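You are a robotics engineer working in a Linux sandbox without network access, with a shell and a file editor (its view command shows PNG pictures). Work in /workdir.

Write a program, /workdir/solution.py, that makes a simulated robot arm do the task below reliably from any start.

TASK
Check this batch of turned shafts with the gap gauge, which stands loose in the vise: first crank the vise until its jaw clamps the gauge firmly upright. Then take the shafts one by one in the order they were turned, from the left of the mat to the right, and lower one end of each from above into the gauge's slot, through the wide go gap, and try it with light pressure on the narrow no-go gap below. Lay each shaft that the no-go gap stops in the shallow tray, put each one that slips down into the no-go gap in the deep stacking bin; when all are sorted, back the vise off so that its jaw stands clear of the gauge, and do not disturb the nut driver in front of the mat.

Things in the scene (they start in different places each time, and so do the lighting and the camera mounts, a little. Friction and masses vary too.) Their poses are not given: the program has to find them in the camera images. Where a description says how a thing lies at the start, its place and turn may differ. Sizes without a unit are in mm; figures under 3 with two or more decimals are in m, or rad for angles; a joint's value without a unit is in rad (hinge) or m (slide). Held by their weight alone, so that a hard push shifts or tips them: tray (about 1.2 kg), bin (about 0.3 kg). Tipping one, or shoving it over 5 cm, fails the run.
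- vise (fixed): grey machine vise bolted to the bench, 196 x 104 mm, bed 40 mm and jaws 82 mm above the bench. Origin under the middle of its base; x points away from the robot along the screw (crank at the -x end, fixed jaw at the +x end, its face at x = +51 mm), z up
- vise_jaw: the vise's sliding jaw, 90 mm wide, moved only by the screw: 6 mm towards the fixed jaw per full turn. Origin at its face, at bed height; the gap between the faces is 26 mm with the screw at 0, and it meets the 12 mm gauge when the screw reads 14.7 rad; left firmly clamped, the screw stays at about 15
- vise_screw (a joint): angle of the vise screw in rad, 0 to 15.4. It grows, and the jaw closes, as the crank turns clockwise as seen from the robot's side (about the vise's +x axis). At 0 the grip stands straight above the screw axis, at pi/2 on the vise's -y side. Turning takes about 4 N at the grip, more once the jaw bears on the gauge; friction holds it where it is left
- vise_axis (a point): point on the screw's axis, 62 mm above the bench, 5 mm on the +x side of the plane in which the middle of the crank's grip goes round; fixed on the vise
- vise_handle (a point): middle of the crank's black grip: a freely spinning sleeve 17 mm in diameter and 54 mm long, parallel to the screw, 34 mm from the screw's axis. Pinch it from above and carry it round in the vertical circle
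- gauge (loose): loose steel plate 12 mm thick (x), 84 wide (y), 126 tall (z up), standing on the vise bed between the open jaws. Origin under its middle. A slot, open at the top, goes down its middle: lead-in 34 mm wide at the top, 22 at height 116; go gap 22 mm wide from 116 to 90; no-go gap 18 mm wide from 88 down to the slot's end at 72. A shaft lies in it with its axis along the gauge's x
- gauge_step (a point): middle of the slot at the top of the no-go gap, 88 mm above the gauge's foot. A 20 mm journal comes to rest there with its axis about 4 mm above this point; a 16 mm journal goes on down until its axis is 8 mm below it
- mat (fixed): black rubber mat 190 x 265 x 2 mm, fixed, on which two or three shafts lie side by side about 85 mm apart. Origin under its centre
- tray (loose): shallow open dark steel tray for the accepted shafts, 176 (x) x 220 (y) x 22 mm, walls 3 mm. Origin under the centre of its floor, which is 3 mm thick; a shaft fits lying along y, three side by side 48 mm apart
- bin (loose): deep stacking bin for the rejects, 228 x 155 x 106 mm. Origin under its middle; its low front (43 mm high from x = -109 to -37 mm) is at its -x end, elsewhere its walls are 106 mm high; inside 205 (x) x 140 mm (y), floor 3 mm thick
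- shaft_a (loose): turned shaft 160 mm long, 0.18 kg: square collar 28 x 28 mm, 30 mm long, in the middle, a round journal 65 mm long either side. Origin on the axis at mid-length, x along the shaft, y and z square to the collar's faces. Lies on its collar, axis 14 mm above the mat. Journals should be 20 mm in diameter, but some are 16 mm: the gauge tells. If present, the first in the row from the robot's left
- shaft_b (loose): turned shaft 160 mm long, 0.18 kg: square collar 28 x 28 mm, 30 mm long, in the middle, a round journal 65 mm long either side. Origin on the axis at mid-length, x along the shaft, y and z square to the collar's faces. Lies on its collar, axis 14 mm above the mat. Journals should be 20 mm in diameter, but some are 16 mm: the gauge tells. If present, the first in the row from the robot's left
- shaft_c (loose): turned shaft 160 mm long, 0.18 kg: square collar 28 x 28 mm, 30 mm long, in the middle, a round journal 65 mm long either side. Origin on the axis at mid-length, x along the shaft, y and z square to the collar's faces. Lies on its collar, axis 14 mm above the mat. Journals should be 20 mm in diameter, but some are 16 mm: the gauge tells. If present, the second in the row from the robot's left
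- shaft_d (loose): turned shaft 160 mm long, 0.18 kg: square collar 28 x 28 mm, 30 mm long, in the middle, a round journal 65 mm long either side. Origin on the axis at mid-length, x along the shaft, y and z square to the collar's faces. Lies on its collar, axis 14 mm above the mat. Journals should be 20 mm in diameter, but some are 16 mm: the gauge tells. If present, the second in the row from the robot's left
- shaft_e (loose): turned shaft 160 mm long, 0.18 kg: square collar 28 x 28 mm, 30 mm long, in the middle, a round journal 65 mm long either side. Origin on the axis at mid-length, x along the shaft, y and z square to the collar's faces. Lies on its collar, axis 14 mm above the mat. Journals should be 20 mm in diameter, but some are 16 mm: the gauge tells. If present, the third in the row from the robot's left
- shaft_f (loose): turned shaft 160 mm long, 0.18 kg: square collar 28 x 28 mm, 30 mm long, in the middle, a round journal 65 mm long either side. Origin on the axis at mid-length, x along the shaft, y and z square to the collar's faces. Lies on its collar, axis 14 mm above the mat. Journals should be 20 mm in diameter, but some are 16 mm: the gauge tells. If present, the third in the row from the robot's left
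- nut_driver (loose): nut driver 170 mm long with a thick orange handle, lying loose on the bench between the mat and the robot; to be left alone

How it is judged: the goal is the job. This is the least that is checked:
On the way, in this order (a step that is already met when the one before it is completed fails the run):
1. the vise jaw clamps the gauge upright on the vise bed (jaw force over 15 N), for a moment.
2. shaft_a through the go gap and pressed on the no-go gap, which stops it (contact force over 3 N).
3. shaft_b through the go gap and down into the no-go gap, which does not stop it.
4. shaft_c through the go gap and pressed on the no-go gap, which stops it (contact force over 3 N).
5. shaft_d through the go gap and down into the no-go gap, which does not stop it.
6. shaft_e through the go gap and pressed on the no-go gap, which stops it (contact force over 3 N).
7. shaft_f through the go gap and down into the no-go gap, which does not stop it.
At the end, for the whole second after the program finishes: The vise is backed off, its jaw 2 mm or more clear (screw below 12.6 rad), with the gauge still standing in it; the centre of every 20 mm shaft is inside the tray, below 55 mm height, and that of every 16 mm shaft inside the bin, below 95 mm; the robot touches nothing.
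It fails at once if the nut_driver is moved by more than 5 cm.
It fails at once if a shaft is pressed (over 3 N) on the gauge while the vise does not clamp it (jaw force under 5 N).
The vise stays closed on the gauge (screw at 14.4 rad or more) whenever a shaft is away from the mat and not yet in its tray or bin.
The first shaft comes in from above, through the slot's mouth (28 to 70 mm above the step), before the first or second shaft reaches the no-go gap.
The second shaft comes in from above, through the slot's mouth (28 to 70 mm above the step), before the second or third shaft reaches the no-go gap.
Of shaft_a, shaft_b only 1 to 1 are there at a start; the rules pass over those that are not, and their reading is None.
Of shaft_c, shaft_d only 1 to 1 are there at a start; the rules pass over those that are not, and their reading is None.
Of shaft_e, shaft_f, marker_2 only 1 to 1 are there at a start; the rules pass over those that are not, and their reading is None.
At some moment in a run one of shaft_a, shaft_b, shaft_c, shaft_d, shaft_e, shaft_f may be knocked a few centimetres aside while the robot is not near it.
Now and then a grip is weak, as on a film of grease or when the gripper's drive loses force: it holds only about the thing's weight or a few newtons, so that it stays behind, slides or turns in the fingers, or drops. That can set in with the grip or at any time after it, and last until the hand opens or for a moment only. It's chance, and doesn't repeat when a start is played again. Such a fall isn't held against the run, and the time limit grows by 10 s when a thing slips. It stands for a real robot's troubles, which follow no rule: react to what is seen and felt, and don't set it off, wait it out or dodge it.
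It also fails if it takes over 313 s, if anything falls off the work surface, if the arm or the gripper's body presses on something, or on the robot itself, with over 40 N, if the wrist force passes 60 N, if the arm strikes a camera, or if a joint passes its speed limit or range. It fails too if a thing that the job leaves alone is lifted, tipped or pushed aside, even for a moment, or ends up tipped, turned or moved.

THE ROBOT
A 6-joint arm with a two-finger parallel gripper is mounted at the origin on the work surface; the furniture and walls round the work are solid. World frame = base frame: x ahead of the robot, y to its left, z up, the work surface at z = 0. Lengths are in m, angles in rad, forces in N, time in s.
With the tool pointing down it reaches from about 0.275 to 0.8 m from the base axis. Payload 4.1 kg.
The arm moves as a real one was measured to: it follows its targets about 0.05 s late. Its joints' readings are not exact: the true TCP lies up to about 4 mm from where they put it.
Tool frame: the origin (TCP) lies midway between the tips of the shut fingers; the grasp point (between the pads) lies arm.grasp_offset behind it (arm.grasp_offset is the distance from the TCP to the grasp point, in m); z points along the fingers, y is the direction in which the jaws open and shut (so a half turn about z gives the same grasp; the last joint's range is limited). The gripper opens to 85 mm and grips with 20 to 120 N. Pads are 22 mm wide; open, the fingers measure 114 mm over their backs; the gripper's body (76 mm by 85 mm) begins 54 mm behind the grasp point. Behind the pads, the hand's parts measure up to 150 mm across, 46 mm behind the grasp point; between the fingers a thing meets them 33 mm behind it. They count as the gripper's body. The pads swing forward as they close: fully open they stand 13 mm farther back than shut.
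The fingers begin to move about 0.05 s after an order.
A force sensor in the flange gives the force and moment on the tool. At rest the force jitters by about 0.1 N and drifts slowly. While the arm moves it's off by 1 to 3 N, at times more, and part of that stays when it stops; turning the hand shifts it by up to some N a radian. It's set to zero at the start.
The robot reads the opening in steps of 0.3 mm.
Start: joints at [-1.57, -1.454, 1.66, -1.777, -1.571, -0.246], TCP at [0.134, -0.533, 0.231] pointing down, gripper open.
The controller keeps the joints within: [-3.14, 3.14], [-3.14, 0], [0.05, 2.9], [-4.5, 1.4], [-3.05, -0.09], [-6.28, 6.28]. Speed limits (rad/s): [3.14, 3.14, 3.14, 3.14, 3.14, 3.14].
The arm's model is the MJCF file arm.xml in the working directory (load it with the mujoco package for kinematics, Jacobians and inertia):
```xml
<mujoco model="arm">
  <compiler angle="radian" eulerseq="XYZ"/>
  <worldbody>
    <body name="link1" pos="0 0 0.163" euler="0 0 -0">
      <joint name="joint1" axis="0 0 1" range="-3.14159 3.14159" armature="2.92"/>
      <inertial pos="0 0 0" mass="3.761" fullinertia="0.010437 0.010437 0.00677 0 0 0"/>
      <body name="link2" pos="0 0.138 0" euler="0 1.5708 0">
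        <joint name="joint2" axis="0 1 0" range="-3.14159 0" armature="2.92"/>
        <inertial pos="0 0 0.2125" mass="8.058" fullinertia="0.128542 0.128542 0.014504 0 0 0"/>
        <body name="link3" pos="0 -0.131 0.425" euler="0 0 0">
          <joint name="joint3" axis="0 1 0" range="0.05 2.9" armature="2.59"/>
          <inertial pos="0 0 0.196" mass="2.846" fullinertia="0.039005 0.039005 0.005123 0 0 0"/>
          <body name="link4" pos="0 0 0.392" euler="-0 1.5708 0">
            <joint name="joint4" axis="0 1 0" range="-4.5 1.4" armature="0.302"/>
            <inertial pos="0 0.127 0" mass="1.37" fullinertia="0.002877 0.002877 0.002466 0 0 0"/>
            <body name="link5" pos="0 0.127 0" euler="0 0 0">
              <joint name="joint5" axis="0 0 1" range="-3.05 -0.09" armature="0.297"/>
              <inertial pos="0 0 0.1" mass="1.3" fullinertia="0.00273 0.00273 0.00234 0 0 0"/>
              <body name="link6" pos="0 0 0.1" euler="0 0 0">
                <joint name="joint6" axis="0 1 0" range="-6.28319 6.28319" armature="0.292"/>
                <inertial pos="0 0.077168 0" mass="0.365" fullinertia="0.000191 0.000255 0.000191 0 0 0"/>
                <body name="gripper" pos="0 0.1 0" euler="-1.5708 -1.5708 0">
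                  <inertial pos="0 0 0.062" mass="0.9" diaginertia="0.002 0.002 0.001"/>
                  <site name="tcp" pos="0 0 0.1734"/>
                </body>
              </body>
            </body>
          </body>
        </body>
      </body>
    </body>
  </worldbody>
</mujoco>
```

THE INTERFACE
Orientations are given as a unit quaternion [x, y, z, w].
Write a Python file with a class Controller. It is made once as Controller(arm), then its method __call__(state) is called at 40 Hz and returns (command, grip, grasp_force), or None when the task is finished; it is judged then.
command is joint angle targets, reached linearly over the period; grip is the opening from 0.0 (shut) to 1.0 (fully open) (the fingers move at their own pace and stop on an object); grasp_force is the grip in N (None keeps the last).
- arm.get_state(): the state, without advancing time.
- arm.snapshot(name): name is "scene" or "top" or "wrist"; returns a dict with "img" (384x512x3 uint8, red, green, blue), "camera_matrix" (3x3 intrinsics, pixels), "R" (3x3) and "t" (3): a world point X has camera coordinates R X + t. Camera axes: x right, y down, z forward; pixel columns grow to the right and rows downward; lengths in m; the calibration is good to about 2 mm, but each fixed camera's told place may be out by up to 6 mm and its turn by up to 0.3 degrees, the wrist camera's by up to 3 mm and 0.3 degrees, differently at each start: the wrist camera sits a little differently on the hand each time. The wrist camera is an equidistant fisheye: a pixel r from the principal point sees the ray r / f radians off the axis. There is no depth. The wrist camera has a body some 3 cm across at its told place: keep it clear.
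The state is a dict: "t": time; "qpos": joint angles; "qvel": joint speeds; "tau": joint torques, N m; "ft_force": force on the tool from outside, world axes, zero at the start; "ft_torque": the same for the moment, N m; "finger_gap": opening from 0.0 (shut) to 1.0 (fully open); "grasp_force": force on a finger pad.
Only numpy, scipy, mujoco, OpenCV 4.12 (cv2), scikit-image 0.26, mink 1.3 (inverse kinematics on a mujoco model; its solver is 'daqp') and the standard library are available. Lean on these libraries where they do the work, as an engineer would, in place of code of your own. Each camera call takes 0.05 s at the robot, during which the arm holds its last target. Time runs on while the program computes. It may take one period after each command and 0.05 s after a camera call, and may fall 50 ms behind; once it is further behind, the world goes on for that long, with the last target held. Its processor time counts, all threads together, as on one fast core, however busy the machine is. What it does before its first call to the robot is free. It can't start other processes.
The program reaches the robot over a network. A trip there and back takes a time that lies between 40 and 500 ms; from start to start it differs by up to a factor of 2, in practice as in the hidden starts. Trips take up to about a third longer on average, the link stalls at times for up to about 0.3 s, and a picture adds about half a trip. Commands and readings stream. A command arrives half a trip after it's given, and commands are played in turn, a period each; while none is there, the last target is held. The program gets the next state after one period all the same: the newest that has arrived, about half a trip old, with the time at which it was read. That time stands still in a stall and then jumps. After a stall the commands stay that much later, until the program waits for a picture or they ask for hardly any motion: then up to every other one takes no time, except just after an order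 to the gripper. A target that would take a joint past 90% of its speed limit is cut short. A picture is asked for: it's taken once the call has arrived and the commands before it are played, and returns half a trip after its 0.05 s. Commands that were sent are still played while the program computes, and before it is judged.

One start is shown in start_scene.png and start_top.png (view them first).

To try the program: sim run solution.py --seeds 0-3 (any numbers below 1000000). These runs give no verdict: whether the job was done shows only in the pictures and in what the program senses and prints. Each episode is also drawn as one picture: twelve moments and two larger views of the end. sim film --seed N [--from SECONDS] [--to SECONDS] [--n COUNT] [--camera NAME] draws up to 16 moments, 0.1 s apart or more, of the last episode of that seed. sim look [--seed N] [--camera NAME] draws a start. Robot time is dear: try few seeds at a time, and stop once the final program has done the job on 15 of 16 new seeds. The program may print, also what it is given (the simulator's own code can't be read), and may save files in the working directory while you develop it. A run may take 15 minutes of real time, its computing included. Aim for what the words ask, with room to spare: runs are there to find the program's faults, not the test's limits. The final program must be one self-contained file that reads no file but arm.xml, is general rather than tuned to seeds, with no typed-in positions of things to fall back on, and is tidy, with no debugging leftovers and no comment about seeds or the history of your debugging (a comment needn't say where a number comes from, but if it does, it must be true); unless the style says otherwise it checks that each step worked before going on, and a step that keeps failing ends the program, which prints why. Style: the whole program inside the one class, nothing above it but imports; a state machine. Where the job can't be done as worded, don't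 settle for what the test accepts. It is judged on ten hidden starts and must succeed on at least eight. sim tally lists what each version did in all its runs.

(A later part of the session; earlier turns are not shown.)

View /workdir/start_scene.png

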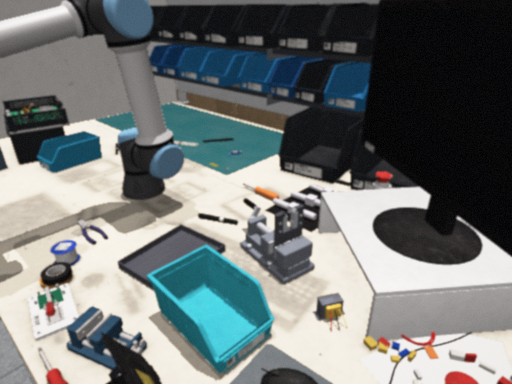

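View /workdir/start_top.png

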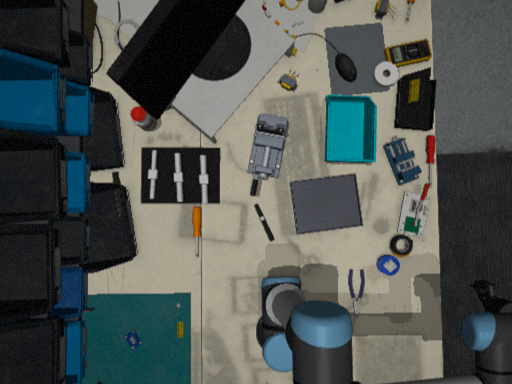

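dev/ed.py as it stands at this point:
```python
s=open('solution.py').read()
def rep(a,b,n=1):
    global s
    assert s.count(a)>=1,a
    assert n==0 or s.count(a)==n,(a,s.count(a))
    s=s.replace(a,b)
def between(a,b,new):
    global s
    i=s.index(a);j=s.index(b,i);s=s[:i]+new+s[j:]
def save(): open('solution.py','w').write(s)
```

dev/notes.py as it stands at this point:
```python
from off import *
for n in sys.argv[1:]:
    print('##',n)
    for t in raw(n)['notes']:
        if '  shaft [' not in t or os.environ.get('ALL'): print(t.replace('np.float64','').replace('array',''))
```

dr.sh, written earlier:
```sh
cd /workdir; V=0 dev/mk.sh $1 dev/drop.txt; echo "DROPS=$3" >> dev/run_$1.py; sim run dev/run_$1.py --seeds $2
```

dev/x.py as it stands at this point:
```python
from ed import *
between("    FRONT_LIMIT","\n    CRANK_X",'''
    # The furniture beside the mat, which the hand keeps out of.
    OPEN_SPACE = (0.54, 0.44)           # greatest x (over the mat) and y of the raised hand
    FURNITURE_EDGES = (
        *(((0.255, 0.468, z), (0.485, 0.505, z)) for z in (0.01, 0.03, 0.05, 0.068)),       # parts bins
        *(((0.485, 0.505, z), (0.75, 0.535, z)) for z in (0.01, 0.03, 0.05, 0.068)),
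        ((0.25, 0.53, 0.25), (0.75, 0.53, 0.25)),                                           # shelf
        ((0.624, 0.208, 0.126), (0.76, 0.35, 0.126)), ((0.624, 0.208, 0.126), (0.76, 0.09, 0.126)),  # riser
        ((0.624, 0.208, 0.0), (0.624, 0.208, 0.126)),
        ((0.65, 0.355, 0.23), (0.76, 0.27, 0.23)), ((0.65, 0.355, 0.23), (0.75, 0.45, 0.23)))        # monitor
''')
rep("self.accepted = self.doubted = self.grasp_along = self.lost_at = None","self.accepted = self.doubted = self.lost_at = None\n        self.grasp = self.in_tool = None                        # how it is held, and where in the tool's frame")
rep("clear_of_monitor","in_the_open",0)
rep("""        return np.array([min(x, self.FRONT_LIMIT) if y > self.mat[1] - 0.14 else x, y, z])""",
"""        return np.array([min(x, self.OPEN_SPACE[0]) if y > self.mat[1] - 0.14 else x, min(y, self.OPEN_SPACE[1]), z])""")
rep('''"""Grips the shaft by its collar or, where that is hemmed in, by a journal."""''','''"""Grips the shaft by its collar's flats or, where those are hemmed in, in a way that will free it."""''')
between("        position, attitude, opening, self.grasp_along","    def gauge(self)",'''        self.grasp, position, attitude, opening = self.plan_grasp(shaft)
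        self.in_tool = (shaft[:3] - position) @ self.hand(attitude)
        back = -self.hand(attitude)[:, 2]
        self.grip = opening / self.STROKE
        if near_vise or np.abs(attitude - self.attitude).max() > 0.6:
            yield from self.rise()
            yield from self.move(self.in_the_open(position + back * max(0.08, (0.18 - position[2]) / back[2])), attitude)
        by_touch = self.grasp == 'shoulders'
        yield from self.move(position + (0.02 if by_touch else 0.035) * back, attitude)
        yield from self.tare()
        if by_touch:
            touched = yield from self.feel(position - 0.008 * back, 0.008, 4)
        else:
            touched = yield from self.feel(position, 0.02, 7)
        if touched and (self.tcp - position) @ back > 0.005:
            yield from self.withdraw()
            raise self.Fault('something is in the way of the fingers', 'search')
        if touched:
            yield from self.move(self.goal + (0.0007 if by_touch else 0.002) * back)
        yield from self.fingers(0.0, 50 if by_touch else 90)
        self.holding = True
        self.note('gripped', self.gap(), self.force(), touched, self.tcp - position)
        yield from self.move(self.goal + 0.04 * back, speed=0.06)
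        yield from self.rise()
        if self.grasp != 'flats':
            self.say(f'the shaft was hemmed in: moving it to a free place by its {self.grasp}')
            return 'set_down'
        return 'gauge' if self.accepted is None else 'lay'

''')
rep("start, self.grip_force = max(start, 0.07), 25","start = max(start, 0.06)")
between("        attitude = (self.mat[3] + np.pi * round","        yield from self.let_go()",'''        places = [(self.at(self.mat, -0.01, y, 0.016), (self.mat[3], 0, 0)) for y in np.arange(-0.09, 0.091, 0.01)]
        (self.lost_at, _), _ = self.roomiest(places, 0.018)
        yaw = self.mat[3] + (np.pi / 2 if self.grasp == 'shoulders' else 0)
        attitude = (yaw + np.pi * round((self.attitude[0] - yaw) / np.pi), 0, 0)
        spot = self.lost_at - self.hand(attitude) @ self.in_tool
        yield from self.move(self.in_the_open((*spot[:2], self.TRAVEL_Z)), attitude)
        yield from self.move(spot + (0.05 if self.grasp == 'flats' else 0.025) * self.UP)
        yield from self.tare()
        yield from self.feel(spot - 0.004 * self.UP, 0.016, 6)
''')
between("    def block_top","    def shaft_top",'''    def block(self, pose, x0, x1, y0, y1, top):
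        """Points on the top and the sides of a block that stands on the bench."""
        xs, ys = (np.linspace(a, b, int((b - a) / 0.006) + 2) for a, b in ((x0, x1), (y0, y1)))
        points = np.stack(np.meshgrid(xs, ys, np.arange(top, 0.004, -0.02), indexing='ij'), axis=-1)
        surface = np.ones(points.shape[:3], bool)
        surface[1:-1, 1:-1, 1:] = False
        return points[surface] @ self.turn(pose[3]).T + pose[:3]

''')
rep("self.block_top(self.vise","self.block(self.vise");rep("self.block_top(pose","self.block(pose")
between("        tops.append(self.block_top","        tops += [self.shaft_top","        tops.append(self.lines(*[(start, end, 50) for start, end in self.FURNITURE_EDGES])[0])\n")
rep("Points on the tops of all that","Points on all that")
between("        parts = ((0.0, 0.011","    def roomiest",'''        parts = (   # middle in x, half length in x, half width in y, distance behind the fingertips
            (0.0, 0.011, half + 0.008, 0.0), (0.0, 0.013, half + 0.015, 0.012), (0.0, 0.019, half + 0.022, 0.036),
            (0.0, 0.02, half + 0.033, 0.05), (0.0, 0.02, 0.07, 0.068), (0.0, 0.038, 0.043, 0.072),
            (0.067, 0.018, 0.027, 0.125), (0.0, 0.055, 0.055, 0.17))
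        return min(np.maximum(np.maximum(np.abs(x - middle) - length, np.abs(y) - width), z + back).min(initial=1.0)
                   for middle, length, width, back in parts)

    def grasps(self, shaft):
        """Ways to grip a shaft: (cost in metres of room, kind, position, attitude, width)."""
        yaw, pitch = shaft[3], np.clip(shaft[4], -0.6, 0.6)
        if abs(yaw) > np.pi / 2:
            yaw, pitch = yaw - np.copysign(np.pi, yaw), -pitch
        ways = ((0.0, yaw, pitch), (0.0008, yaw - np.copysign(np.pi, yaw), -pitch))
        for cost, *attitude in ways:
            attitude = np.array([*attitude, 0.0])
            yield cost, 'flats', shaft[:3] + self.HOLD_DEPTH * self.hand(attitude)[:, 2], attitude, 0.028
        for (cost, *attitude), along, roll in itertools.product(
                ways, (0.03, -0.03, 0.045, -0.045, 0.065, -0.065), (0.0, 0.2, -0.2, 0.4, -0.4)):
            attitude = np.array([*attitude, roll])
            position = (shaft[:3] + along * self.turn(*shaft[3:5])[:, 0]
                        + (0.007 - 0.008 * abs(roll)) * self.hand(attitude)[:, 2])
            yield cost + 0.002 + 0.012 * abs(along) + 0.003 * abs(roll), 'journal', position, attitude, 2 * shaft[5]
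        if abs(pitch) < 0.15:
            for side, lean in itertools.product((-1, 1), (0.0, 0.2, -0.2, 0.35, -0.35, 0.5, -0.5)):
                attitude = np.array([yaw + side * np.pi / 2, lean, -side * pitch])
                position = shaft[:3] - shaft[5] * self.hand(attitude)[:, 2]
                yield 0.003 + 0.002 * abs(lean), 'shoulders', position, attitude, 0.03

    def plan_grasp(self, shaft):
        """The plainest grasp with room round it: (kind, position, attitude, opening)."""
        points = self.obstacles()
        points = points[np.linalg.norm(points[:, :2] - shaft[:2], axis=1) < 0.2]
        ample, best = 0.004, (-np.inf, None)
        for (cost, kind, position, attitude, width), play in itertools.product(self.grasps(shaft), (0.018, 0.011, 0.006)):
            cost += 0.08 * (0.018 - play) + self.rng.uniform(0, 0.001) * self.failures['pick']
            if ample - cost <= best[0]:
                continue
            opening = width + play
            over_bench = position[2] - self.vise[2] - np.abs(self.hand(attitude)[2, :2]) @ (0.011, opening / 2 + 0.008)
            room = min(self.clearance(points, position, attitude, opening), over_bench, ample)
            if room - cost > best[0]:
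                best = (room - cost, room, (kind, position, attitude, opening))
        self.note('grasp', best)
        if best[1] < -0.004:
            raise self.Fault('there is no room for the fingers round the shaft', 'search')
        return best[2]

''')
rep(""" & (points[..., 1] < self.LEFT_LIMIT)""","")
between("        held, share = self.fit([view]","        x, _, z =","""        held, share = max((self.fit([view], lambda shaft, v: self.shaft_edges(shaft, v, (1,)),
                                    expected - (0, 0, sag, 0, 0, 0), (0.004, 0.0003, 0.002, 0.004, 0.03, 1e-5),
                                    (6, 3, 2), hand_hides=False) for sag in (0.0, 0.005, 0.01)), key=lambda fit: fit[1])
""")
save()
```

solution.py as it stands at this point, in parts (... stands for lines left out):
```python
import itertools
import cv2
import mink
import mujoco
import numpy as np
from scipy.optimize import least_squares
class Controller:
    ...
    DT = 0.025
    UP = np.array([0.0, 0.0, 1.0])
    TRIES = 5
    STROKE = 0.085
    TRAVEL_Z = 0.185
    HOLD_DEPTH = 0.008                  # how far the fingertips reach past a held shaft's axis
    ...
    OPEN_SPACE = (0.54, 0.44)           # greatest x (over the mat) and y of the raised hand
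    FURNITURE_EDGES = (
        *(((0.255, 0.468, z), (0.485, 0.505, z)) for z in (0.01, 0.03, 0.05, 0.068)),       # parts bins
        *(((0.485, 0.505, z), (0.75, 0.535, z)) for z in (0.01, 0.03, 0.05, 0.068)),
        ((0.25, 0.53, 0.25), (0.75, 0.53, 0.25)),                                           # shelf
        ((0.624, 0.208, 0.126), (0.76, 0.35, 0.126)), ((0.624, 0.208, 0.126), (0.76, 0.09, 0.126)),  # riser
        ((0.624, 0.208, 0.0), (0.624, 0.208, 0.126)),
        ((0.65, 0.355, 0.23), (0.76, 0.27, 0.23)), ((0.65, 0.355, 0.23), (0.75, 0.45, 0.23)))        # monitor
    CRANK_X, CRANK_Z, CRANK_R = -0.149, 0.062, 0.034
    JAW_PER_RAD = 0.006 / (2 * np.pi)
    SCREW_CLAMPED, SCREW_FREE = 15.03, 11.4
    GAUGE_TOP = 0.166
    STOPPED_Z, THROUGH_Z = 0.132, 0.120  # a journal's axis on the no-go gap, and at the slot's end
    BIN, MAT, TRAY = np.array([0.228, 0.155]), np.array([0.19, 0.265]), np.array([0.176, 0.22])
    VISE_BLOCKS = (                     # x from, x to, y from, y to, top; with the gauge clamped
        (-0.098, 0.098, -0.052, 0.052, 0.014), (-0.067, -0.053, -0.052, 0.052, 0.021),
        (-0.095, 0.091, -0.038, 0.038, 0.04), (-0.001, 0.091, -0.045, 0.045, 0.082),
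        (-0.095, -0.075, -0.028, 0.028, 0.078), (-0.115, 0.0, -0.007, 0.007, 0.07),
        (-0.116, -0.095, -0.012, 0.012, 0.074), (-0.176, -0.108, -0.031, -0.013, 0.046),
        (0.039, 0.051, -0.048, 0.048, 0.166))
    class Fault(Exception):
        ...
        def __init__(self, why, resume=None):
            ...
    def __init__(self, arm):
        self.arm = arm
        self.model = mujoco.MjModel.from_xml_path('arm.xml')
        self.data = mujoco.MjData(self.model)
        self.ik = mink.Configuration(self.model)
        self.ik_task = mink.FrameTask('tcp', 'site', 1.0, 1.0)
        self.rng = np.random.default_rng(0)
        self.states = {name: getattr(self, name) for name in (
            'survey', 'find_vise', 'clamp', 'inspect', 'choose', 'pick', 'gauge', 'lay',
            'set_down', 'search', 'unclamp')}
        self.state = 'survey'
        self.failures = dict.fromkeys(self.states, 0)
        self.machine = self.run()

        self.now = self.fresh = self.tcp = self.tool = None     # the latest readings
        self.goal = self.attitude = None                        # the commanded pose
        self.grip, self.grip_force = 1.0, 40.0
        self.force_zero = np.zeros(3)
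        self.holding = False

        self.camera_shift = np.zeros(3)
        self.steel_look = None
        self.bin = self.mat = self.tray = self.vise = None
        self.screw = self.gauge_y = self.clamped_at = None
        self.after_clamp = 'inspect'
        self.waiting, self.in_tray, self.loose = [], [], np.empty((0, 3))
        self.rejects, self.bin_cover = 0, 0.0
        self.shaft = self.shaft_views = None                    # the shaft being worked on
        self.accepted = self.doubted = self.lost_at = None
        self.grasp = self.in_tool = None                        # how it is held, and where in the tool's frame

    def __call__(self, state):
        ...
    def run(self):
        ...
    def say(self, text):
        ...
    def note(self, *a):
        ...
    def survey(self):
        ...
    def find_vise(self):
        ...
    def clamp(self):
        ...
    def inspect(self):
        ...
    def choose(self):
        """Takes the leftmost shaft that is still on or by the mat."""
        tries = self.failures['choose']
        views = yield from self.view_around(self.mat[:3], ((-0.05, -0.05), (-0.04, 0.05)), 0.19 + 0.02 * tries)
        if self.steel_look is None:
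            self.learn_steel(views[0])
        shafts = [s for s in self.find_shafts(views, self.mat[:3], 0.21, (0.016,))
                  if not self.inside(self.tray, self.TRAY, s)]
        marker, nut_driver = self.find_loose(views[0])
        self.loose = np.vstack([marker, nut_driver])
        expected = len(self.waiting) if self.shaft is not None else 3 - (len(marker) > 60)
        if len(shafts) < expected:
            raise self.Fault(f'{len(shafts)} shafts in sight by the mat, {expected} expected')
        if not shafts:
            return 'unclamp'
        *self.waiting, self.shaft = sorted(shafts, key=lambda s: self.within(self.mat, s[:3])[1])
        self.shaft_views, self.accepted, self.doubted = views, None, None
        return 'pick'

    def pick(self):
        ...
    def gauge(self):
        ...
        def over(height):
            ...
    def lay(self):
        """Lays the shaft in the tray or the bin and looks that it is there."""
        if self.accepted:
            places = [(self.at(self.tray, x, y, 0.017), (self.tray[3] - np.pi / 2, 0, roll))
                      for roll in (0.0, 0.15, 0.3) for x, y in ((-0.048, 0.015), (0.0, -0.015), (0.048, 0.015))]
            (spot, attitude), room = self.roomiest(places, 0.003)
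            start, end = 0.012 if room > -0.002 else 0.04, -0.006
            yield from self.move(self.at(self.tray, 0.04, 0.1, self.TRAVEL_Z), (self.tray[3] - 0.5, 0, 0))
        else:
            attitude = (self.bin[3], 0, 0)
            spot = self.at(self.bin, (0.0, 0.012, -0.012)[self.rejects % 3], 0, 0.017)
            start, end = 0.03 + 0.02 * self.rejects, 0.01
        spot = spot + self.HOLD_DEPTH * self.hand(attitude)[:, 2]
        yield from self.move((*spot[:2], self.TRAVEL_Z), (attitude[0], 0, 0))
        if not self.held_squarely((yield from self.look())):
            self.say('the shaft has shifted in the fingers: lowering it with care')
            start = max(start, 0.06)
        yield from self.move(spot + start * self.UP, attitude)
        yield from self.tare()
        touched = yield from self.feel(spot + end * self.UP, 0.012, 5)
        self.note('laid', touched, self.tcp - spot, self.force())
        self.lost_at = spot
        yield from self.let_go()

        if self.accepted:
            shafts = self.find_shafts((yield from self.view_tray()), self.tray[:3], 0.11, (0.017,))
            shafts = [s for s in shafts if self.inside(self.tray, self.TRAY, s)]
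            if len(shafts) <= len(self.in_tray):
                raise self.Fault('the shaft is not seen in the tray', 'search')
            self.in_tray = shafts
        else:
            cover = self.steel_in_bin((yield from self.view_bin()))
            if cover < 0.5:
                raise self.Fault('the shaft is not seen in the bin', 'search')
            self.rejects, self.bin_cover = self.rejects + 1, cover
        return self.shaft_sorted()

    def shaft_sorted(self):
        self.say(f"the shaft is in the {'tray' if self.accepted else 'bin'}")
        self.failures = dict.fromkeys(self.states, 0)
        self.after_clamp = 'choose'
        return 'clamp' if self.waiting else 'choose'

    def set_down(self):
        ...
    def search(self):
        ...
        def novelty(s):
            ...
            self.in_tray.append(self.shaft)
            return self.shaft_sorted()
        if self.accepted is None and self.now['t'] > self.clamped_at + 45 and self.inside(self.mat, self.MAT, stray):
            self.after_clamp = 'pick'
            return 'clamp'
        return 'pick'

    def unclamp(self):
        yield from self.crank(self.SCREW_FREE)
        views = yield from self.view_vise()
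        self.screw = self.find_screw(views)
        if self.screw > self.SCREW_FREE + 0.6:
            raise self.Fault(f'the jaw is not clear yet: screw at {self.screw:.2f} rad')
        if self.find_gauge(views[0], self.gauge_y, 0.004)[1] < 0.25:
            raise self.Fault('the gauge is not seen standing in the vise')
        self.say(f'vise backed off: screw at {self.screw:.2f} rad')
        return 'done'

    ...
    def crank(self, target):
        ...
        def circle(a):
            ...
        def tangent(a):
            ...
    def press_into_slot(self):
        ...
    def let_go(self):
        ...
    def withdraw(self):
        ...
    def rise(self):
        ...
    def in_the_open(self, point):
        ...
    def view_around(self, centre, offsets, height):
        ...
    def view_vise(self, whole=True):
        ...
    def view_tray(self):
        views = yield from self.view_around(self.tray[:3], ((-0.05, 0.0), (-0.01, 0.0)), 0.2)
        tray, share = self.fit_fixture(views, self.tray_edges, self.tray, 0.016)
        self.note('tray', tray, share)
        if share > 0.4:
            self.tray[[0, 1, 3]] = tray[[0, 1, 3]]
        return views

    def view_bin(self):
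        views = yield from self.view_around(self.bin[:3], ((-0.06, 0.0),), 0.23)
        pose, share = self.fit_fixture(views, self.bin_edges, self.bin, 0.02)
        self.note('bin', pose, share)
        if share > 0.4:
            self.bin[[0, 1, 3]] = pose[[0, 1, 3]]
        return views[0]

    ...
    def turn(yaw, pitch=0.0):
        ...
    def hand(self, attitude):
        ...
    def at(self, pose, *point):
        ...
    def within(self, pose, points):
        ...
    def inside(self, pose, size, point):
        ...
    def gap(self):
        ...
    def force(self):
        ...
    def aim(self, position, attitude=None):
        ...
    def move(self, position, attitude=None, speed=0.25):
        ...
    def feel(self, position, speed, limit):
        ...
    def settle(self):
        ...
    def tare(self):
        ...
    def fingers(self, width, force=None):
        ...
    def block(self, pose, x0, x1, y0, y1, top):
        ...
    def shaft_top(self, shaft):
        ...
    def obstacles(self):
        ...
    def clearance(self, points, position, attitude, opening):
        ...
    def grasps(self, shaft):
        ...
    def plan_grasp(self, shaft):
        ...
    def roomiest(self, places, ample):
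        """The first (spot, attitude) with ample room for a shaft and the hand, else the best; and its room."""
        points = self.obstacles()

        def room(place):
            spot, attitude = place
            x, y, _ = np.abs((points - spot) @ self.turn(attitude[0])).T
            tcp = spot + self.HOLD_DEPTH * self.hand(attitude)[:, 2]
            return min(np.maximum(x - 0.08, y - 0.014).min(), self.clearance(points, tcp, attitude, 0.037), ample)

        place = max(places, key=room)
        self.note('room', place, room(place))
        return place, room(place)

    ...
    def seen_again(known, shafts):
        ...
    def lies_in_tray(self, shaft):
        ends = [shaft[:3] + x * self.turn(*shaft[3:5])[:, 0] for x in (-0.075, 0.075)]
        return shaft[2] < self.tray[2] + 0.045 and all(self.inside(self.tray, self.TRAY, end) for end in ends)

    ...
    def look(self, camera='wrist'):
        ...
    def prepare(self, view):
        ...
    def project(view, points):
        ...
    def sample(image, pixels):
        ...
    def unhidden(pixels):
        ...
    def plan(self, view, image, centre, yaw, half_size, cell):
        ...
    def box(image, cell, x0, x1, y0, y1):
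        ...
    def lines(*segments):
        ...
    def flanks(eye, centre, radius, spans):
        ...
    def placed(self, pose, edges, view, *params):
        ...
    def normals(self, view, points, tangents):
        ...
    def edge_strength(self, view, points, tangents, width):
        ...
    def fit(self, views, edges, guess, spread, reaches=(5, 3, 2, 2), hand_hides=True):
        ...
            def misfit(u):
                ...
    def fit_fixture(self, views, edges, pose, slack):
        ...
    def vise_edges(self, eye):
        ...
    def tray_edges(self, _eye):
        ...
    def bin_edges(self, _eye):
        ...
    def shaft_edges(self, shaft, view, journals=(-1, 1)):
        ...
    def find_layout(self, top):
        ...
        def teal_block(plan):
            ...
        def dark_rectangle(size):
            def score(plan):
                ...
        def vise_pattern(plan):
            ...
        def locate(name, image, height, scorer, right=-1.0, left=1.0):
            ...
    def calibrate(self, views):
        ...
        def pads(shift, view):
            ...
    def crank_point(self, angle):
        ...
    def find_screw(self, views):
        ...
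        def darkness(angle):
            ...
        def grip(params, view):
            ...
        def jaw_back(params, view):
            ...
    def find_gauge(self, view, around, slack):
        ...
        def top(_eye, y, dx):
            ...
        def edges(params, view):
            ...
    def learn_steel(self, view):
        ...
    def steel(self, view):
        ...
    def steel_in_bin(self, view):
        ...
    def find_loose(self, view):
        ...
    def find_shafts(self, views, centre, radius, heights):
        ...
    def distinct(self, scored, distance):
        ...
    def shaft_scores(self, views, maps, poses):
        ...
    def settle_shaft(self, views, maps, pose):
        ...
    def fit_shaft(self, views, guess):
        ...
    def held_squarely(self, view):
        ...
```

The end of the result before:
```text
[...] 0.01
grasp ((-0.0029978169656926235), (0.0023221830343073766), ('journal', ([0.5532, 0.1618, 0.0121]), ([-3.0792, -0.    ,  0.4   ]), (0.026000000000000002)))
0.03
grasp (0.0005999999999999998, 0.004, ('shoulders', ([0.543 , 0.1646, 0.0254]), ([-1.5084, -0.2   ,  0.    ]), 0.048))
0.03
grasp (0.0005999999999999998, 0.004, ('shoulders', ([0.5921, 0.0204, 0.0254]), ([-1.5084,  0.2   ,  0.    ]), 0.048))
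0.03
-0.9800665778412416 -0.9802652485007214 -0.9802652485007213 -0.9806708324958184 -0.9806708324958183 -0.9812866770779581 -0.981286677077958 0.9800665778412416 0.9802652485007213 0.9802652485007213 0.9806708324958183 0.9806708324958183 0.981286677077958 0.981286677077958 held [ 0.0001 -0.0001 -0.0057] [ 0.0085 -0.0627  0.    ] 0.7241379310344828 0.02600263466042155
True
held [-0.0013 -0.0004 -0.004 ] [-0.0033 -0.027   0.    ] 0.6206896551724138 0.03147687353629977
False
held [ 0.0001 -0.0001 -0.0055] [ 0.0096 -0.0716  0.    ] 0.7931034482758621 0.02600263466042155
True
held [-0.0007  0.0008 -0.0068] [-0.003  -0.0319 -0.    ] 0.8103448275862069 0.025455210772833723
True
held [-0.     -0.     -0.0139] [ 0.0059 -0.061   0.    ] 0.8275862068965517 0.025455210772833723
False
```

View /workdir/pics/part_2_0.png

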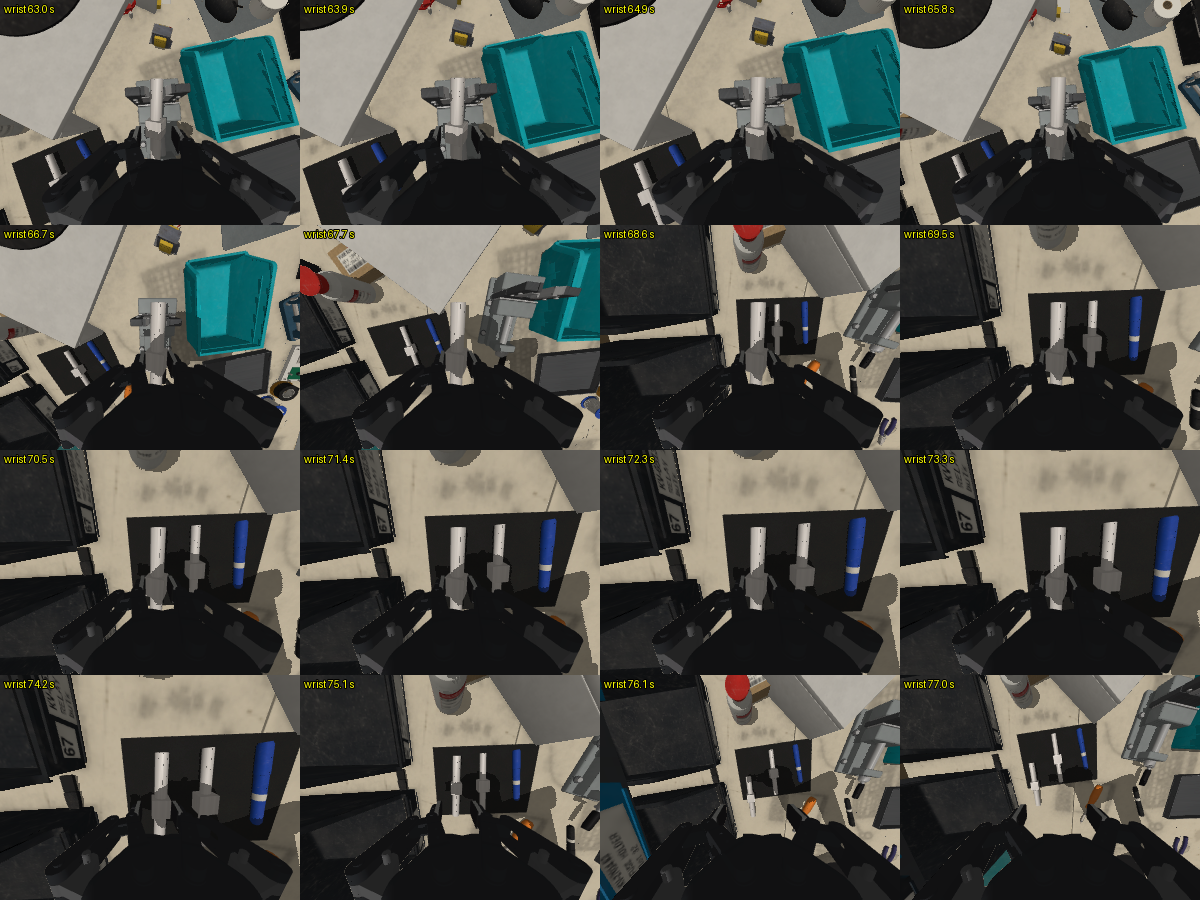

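```bash
cd /workdir; cat > dev/x.py <<'E'
from ed import *
rep("lean, -side * pitch]","lean, side * pitch]")
between("        held, share = max((self.fit","        x, _, z =","""        held, share = self.fit([view], lambda shaft, v: self.shaft_edges(shaft, v, (1,)), expected,
                               (0.004, 0.0003, 0.003, 0.004, 0.04, 1e-5), (7, 4, 2, 2), hand_hides=False)
""")
rep("""            (spot, attitude), room = self.roomiest(places, 0.003)
            start, end = 0.012 if room > -0.002 else 0.04, -0.006
""","""            spot, attitude = self.roomiest(places, 0.003)
            start, end = 0.036 if self.in_tray else 0.015, -0.006
""")
rep("(self.lost_at, _), _ = self","self.lost_at, _ = self")
rep("else the best; and its room.","else the best.")
rep("        return place, room(place)","        return place")
rep("""            shafts = self.find_shafts((yield from self.view_tray()), self.tray[:3], 0.11, (0.017,))
            shafts = [s for s in shafts if self.inside(self.tray, self.TRAY, s)]
""","""            shafts = yield from self.shafts_in_tray()
""")
rep("""        if not shafts:
            return 'unclamp'
""","""        if not shafts:
            return 'recount'
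""")
rep("'search', 'unclamp')","'search', 'recount', 'unclamp')")
rep("    def unclamp(self)",'''    def recount(self):
        """Looks that no accepted shaft has been knocked out of the tray in the meantime."""
        shafts = (yield from self.shafts_in_tray()) if self.in_tray else []
        if len(shafts) < len(self.in_tray):
            self.shaft, self.lost_at, self.accepted = self.in_tray[-1], self.tray[:3].copy(), True
            self.in_tray = shafts
            raise self.Fault('a shaft is missing from the tray', 'search')
        return 'unclamp'

    def unclamp(self)''')
rep("    def view_bin(self)",'''    def shafts_in_tray(self):
        shafts = self.find_shafts((yield from self.view_tray()), self.tray[:3], 0.11, (0.017,))
        return [s for s in shafts if self.lies_in_tray(s)]

    def view_bin(self)''')
rep("((-0.05, 0.0), (-0.01, 0.0)), 0.2)","((-0.06, 0.02), (-0.02, -0.02)), 0.2)")
rep("shaft[2] < self.tray[2] + 0.045","shaft[2] < self.tray[2] + 0.049")
rep("""        self.failures = dict.fromkeys(self.states, 0)
        self.after_clamp""","""        self.failures = dict(dict.fromkeys(self.states, 0), recount=self.failures['recount'])
        self.after_clamp""")
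save()
E
python dev/x.py; bash dev/dr.sh d2 6 "[('gauge',0.8),('lay',0.3)]" > dev/o1 & bash dev/dr.sh d3 17 "[('gauge',0.7),('gauge',1.3)]" > dev/o2; wait; cat dev/o1 dev/o2; python dev/notes.py d2_1 d3_0 | grep -E '##|pick|grasp|gripped|held|room'
```

```text
seed 6: ran (207.21 s, 7.02 s of it while the program computed)
  peaks (forces smoothed over 0.04 s; joint_speed as a share of its limit): {'wrist_N': 36.71, 'joint_speed': 0.62}
  printed:
    LOG d2_1
      32.5 s  vise tight: screw at about 15.02 rad, 34 N at the grip
      54.7 s  the shaft was hemmed in: moving it to a free place by its shoulders
      72.0 s  FORCED DROP ('gauge', 0.8) at [-0.0275  0.1439  0.1841]
      72.6 s  gauge: the shaft has slipped from the fingers
      94.2 s  axis at 128.0 mm: the no-go gap stops the shaft
      94.6 s  FORCED DROP ('lay', 0.3) at [-0.0114 -0.0107  0.1833]
      95.2 s  lay: the shaft has slipped from the fingers
     109.3 s  the shaft was hemmed in: moving it to a free place by its shoulders
     137.9 s  the shaft is in the tray
     148.5 s  vise tight: screw at about 15.02 rad, 34 N at the grip
     169.7 s  axis at 118.8 mm: the no-go gap passes the shaft
     171.2 s  the shaft has shifted in the fingers: lowering it with care
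     179.7 s  the shaft is in the bin
     205.8 s  vise backed off: screw at 11.31 rad
     205.8 s  all shafts are sorted and the gauge is free
seed 6 drawn, picture: /workdir/pics/film_15_6.png
1 run
seed 17: ran (227.72 s, 11.2 s of it while the program computed)
  peaks (forces smoothed over 0.04 s; joint_speed as a share of its limit): {'wrist_N': 43.3, 'joint_speed': 0.52}
  printed:
    LOG d3_0
      31.8 s  vise tight: screw at about 15.02 rad, 34 N at the grip
      51.1 s  FORCED DROP ('gauge', 0.7) at [-0.063   0.1593  0.1834]
      51.7 s  FORCED DROP ('gauge', 1.3) at [-0.0063 -0.0012  0.1849]
      51.7 s  gauge: the shaft has slipped from the fingers
      62.2 s  the shaft was hemmed in: moving it to a free place by its journal
      87.2 s  axis at 131.1 mm: the no-go gap stops the shaft
      97.4 s  the shaft is in the tray
     107.7 s  vise tight: screw at about 15.01 rad, 34 N at the grip
     128.9 s  axis at 119.7 mm: the no-go gap passes the shaft
     136.1 s  the shaft is in the bin
     145.8 s  vise tight: screw at about 15.02 rad, 34 N at the grip
     153.9 s  pick: the shaft has slipped from the fingers
     177.8 s  axis at 119.8 mm: the no-go gap passes the shaft
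     185.4 s  the shaft is in the bin
     195.4 s  vise tight: screw at about 15.02 rad, 34 N at the grip
     198.0 s  choose: 0 shafts in sight by the mat, 1 expected
     202.4 s  pick: the shaft is no longer where it was
     206.6 s  search: the shaft is not in sight
     211.1 s  search: the shaft is not in sight
     216.3 s  search: the shaft is not in sight
     220.6 s  search: the shaft is not in sight
     225.2 s  search: the shaft is not in sight
     225.2 s  giving up: search failed 5 times
seed 17 drawn, picture: /workdir/pics/film_16_17.png
1 run
## d2_1
  45.9 [12] pick [ 0.5277  0.495   0.0154  0.1276 -0.0111  0.0102] 0.8732 0.7826
  45.9 [12] grasp (0.0005999999999999998, 0.004, ('shoulders', ([0.528 , 0.493 , 0.0276]), ([-1.4432,  0.2   , -0.    ]), 0.048))
  53.3 [12] gripped 0.0279 [-2.9132 -4.6938 14.8535] True [ 0.0007  0.0012 -0.0029]
  54.7 [12] room (([0.5139, 0.4043, 0.0176]), ((0.05235987755982989), 0, 0)) 0.018
  66.1 [16] pick [ 0.5156  0.3991  0.0191  0.0566 -0.0155  0.0101] 0.9864 0.9891
  66.1 [16] grasp (0.004, 0.004, ('flats', ([0.5156, 0.3991, 0.0096]), ([0.0566, 0.    , 0.    ]), 0.046))
  69.7 [16] gripped 0.026 [-0.8561 -0.7101  3.858 ] False [0.0002 0.     0.0004]
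  77.9 [20] pick [ 0.5232  0.1561  0.0412 -1.2391 -0.362   0.0099] 0.6576 0.8152
  77.9 [20] grasp (0.004, 0.004, ('flats', ([0.5241, 0.1535, 0.0337]), ([-1.2391, -0.362 ,  0.    ]), 0.046))
  82.6 [20] gripped 0.029 [0.6338 2.0201 3.3367] False [0.0003 0.0002 0.0003]
  85.8 [21] held [ 0.0018  0.0005 -0.0008] [ 0.001   0.0281 -0.    ] 0.7931 0.0266
  94.2 [21] room (([ 0.3844, -0.2311,  0.0186]), ((-1.44265405243143), 0, 0.0)) 0.003
 100.4 [25] pick [ 0.5746  0.0036  0.0161 -0.1569 -0.0022  0.0094] 0.9249 1.0
 100.4 [25] grasp (0.001, 0.004, ('shoulders', ([0.5746, 0.0036, 0.0277]), ([-1.7277,  0.    , -0.    ]), 0.048))
 107.8 [25] gripped 0.0279 [-2.6995  0.6266 20.5202] True [ 0.0012 -0.0003 -0.0029]
 109.3 [25] room (([0.5139, 0.4043, 0.0176]), ((0.05235987755982989), 0, 0)) 0.018
 122.0 [29] pick [ 0.5151  0.4044  0.019   0.0517 -0.0143  0.0101] 0.9755 1.0
 122.0 [29] grasp (0.004, 0.004, ('flats', ([0.5151, 0.4044, 0.0096]), ([0.0517, 0.    , 0.    ]), 0.046))
 125.4 [29] gripped 0.026 [ 0.1822 -0.5863  3.6221] False [0.0002 0.0001 0.0004]
 126.9 [29] room (([ 0.3844, -0.2311,  0.0186]), ((-1.44265405243143), 0, 0.0)) 0.003
 130.5 [30] held [-0.0007  0.0004  0.0001] [ 0.0011 -0.0265 -0.    ] 0.9138 0.026
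 152.7 [37] pick [ 0.5234  0.3274  0.0193  0.1516 -0.0101  0.008 ] 0.9493 0.9783
 152.7 [37] grasp (0.004, 0.004, ('flats', ([0.5234, 0.3274, 0.0096]), ([0.1516, 0.    , 0.    ]), 0.046))
 156.1 [37] gripped 0.026 [-1.6511 -1.543   5.5518] False [ 0.0002 -0.      0.0004]
 159.1 [38] held [-0.0005  0.0003  0.0006] [ 0.003  -0.0183 -0.    ] 0.931 0.0274
 171.2 [39] held [ 0.0002 -0.      0.0001] [-0.0009  0.1234 -0.    ] 0.8276 0.026
## d3_0
  45.0 [12] pick [ 0.5192  0.3903  0.0186 -0.1703 -0.0094  0.0101] 0.9819 1.0
  45.0 [12] grasp (0.004, 0.004, ('flats', ([0.5192, 0.3903, 0.0104]), ([-0.1703,  0.    ,  0.    ]), 0.046))
  48.9 [12] gripped 0.026 [-1.3855 -0.9402  4.2784] False [0.0002 0.     0.0003]
  57.5 [16] pick [ 0.5686  0.2052  0.0305 -0.5024  0.2252  0.0099] 0.7582 0.7826
  57.5 [16] grasp (0.0012199999999999997, 0.004, ('journal', ([0.5117, 0.2365, 0.0382]), ([-0.5024,  0.2252,  0.    ]), (0.037830818114436435)))
  60.8 [16] gripped 0.0164 [ 0.5738 -0.0794  1.2863] False [0.0001 0.     0.0002]
  62.2 [16] room (([0.5042, 0.3853, 0.0184]), ((-0.05235987755982989), 0, 0)) 0.018
  73.2 [20] pick [ 0.5055  0.3952  0.0192  0.1341 -0.0111  0.0101] 0.9484 0.9783
  73.2 [20] grasp (0.004, 0.004, ('flats', ([0.5055, 0.3952, 0.0104]), ([0.1341, 0.    , 0.    ]), 0.046))
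  76.6 [20] gripped 0.026 [-0.5204  0.2789  4.0771] False [0.0001 0.0002 0.0003]
  79.7 [21] held [0.0008 0.001  0.0026] [-0.0143  0.031   0.    ] 0.8103 0.026
  87.2 [21] room (([ 0.3513, -0.2027,  0.0194]), ((-1.5266039275097405), 0, 0.0)) 0.003
  89.8 [22] held [-0.001  -0.0001 -0.0004] [-0.0026 -0.0287 -0.    ] 0.8793 0.026
 111.8 [29] pick [ 0.4517  0.3164  0.0188 -0.1858 -0.0168  0.0077] 0.9203 0.9565
 111.8 [29] grasp (0.004, 0.004, ('flats', ([0.4517, 0.3164, 0.0104]), ([-0.1858,  0.    ,  0.    ]), 0.046))
 115.2 [29] gripped 0.026 [-3.2744 -0.9458  6.4432] False [0.0001 0.0001 0.0003]
 118.2 [30] held [0.0011 0.0001 0.0024] [ 0.0013  0.0269 -0.    ] 0.6379 0.026
 130.4 [31] held [-0.0008  0.0003 -0.0004] [-0.     -0.0183 -0.    ] 0.5862 0.026
 149.9 [37] pick [ 0.5138  0.2304  0.02   -0.0656  0.0015  0.0081] 0.9783 0.9891
 149.9 [37] grasp (0.004, 0.004, ('flats', ([0.5138, 0.2304, 0.0104]), ([-0.0656,  0.    ,  0.    ]), 0.046))
 153.3 [37] gripped 0.026 [-2.5181 -1.2541  6.3187] False [0.0001 0.     0.0003]
 153.9 [37] == pick: the shaft has slipped from the fingers
 161.0 [41] pick [ 0.5133  0.2303  0.0193 -0.0688 -0.0028  0.0081] 0.981 0.9891
 161.0 [41] grasp (0.003767802113403341, 0.004, ('flats', ([0.5133, 0.2303, 0.0104]), ([-0.0688,  0.    ,  0.    ]), 0.046))
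 164.7 [41] gripped 0.026 [-2.8252 -0.3004  6.4585] False [0.0001 0.0001 0.0003]
 167.5 [42] held [0.001  0.0009 0.0018] [-0.0071 -0.0605 -0.    ] 0.8793 0.026
 179.4 [43] held [-0.0008  0.0006 -0.0006] [-0.0008 -0.0194 -0.    ] 0.8448 0.026
 202.4 [51] pick [ 0.5815  0.155   0.012  -0.1655  0.0417  0.0102] 0.6449 0.4239
 202.4 [51] == pick: the shaft is no longer where it was
```

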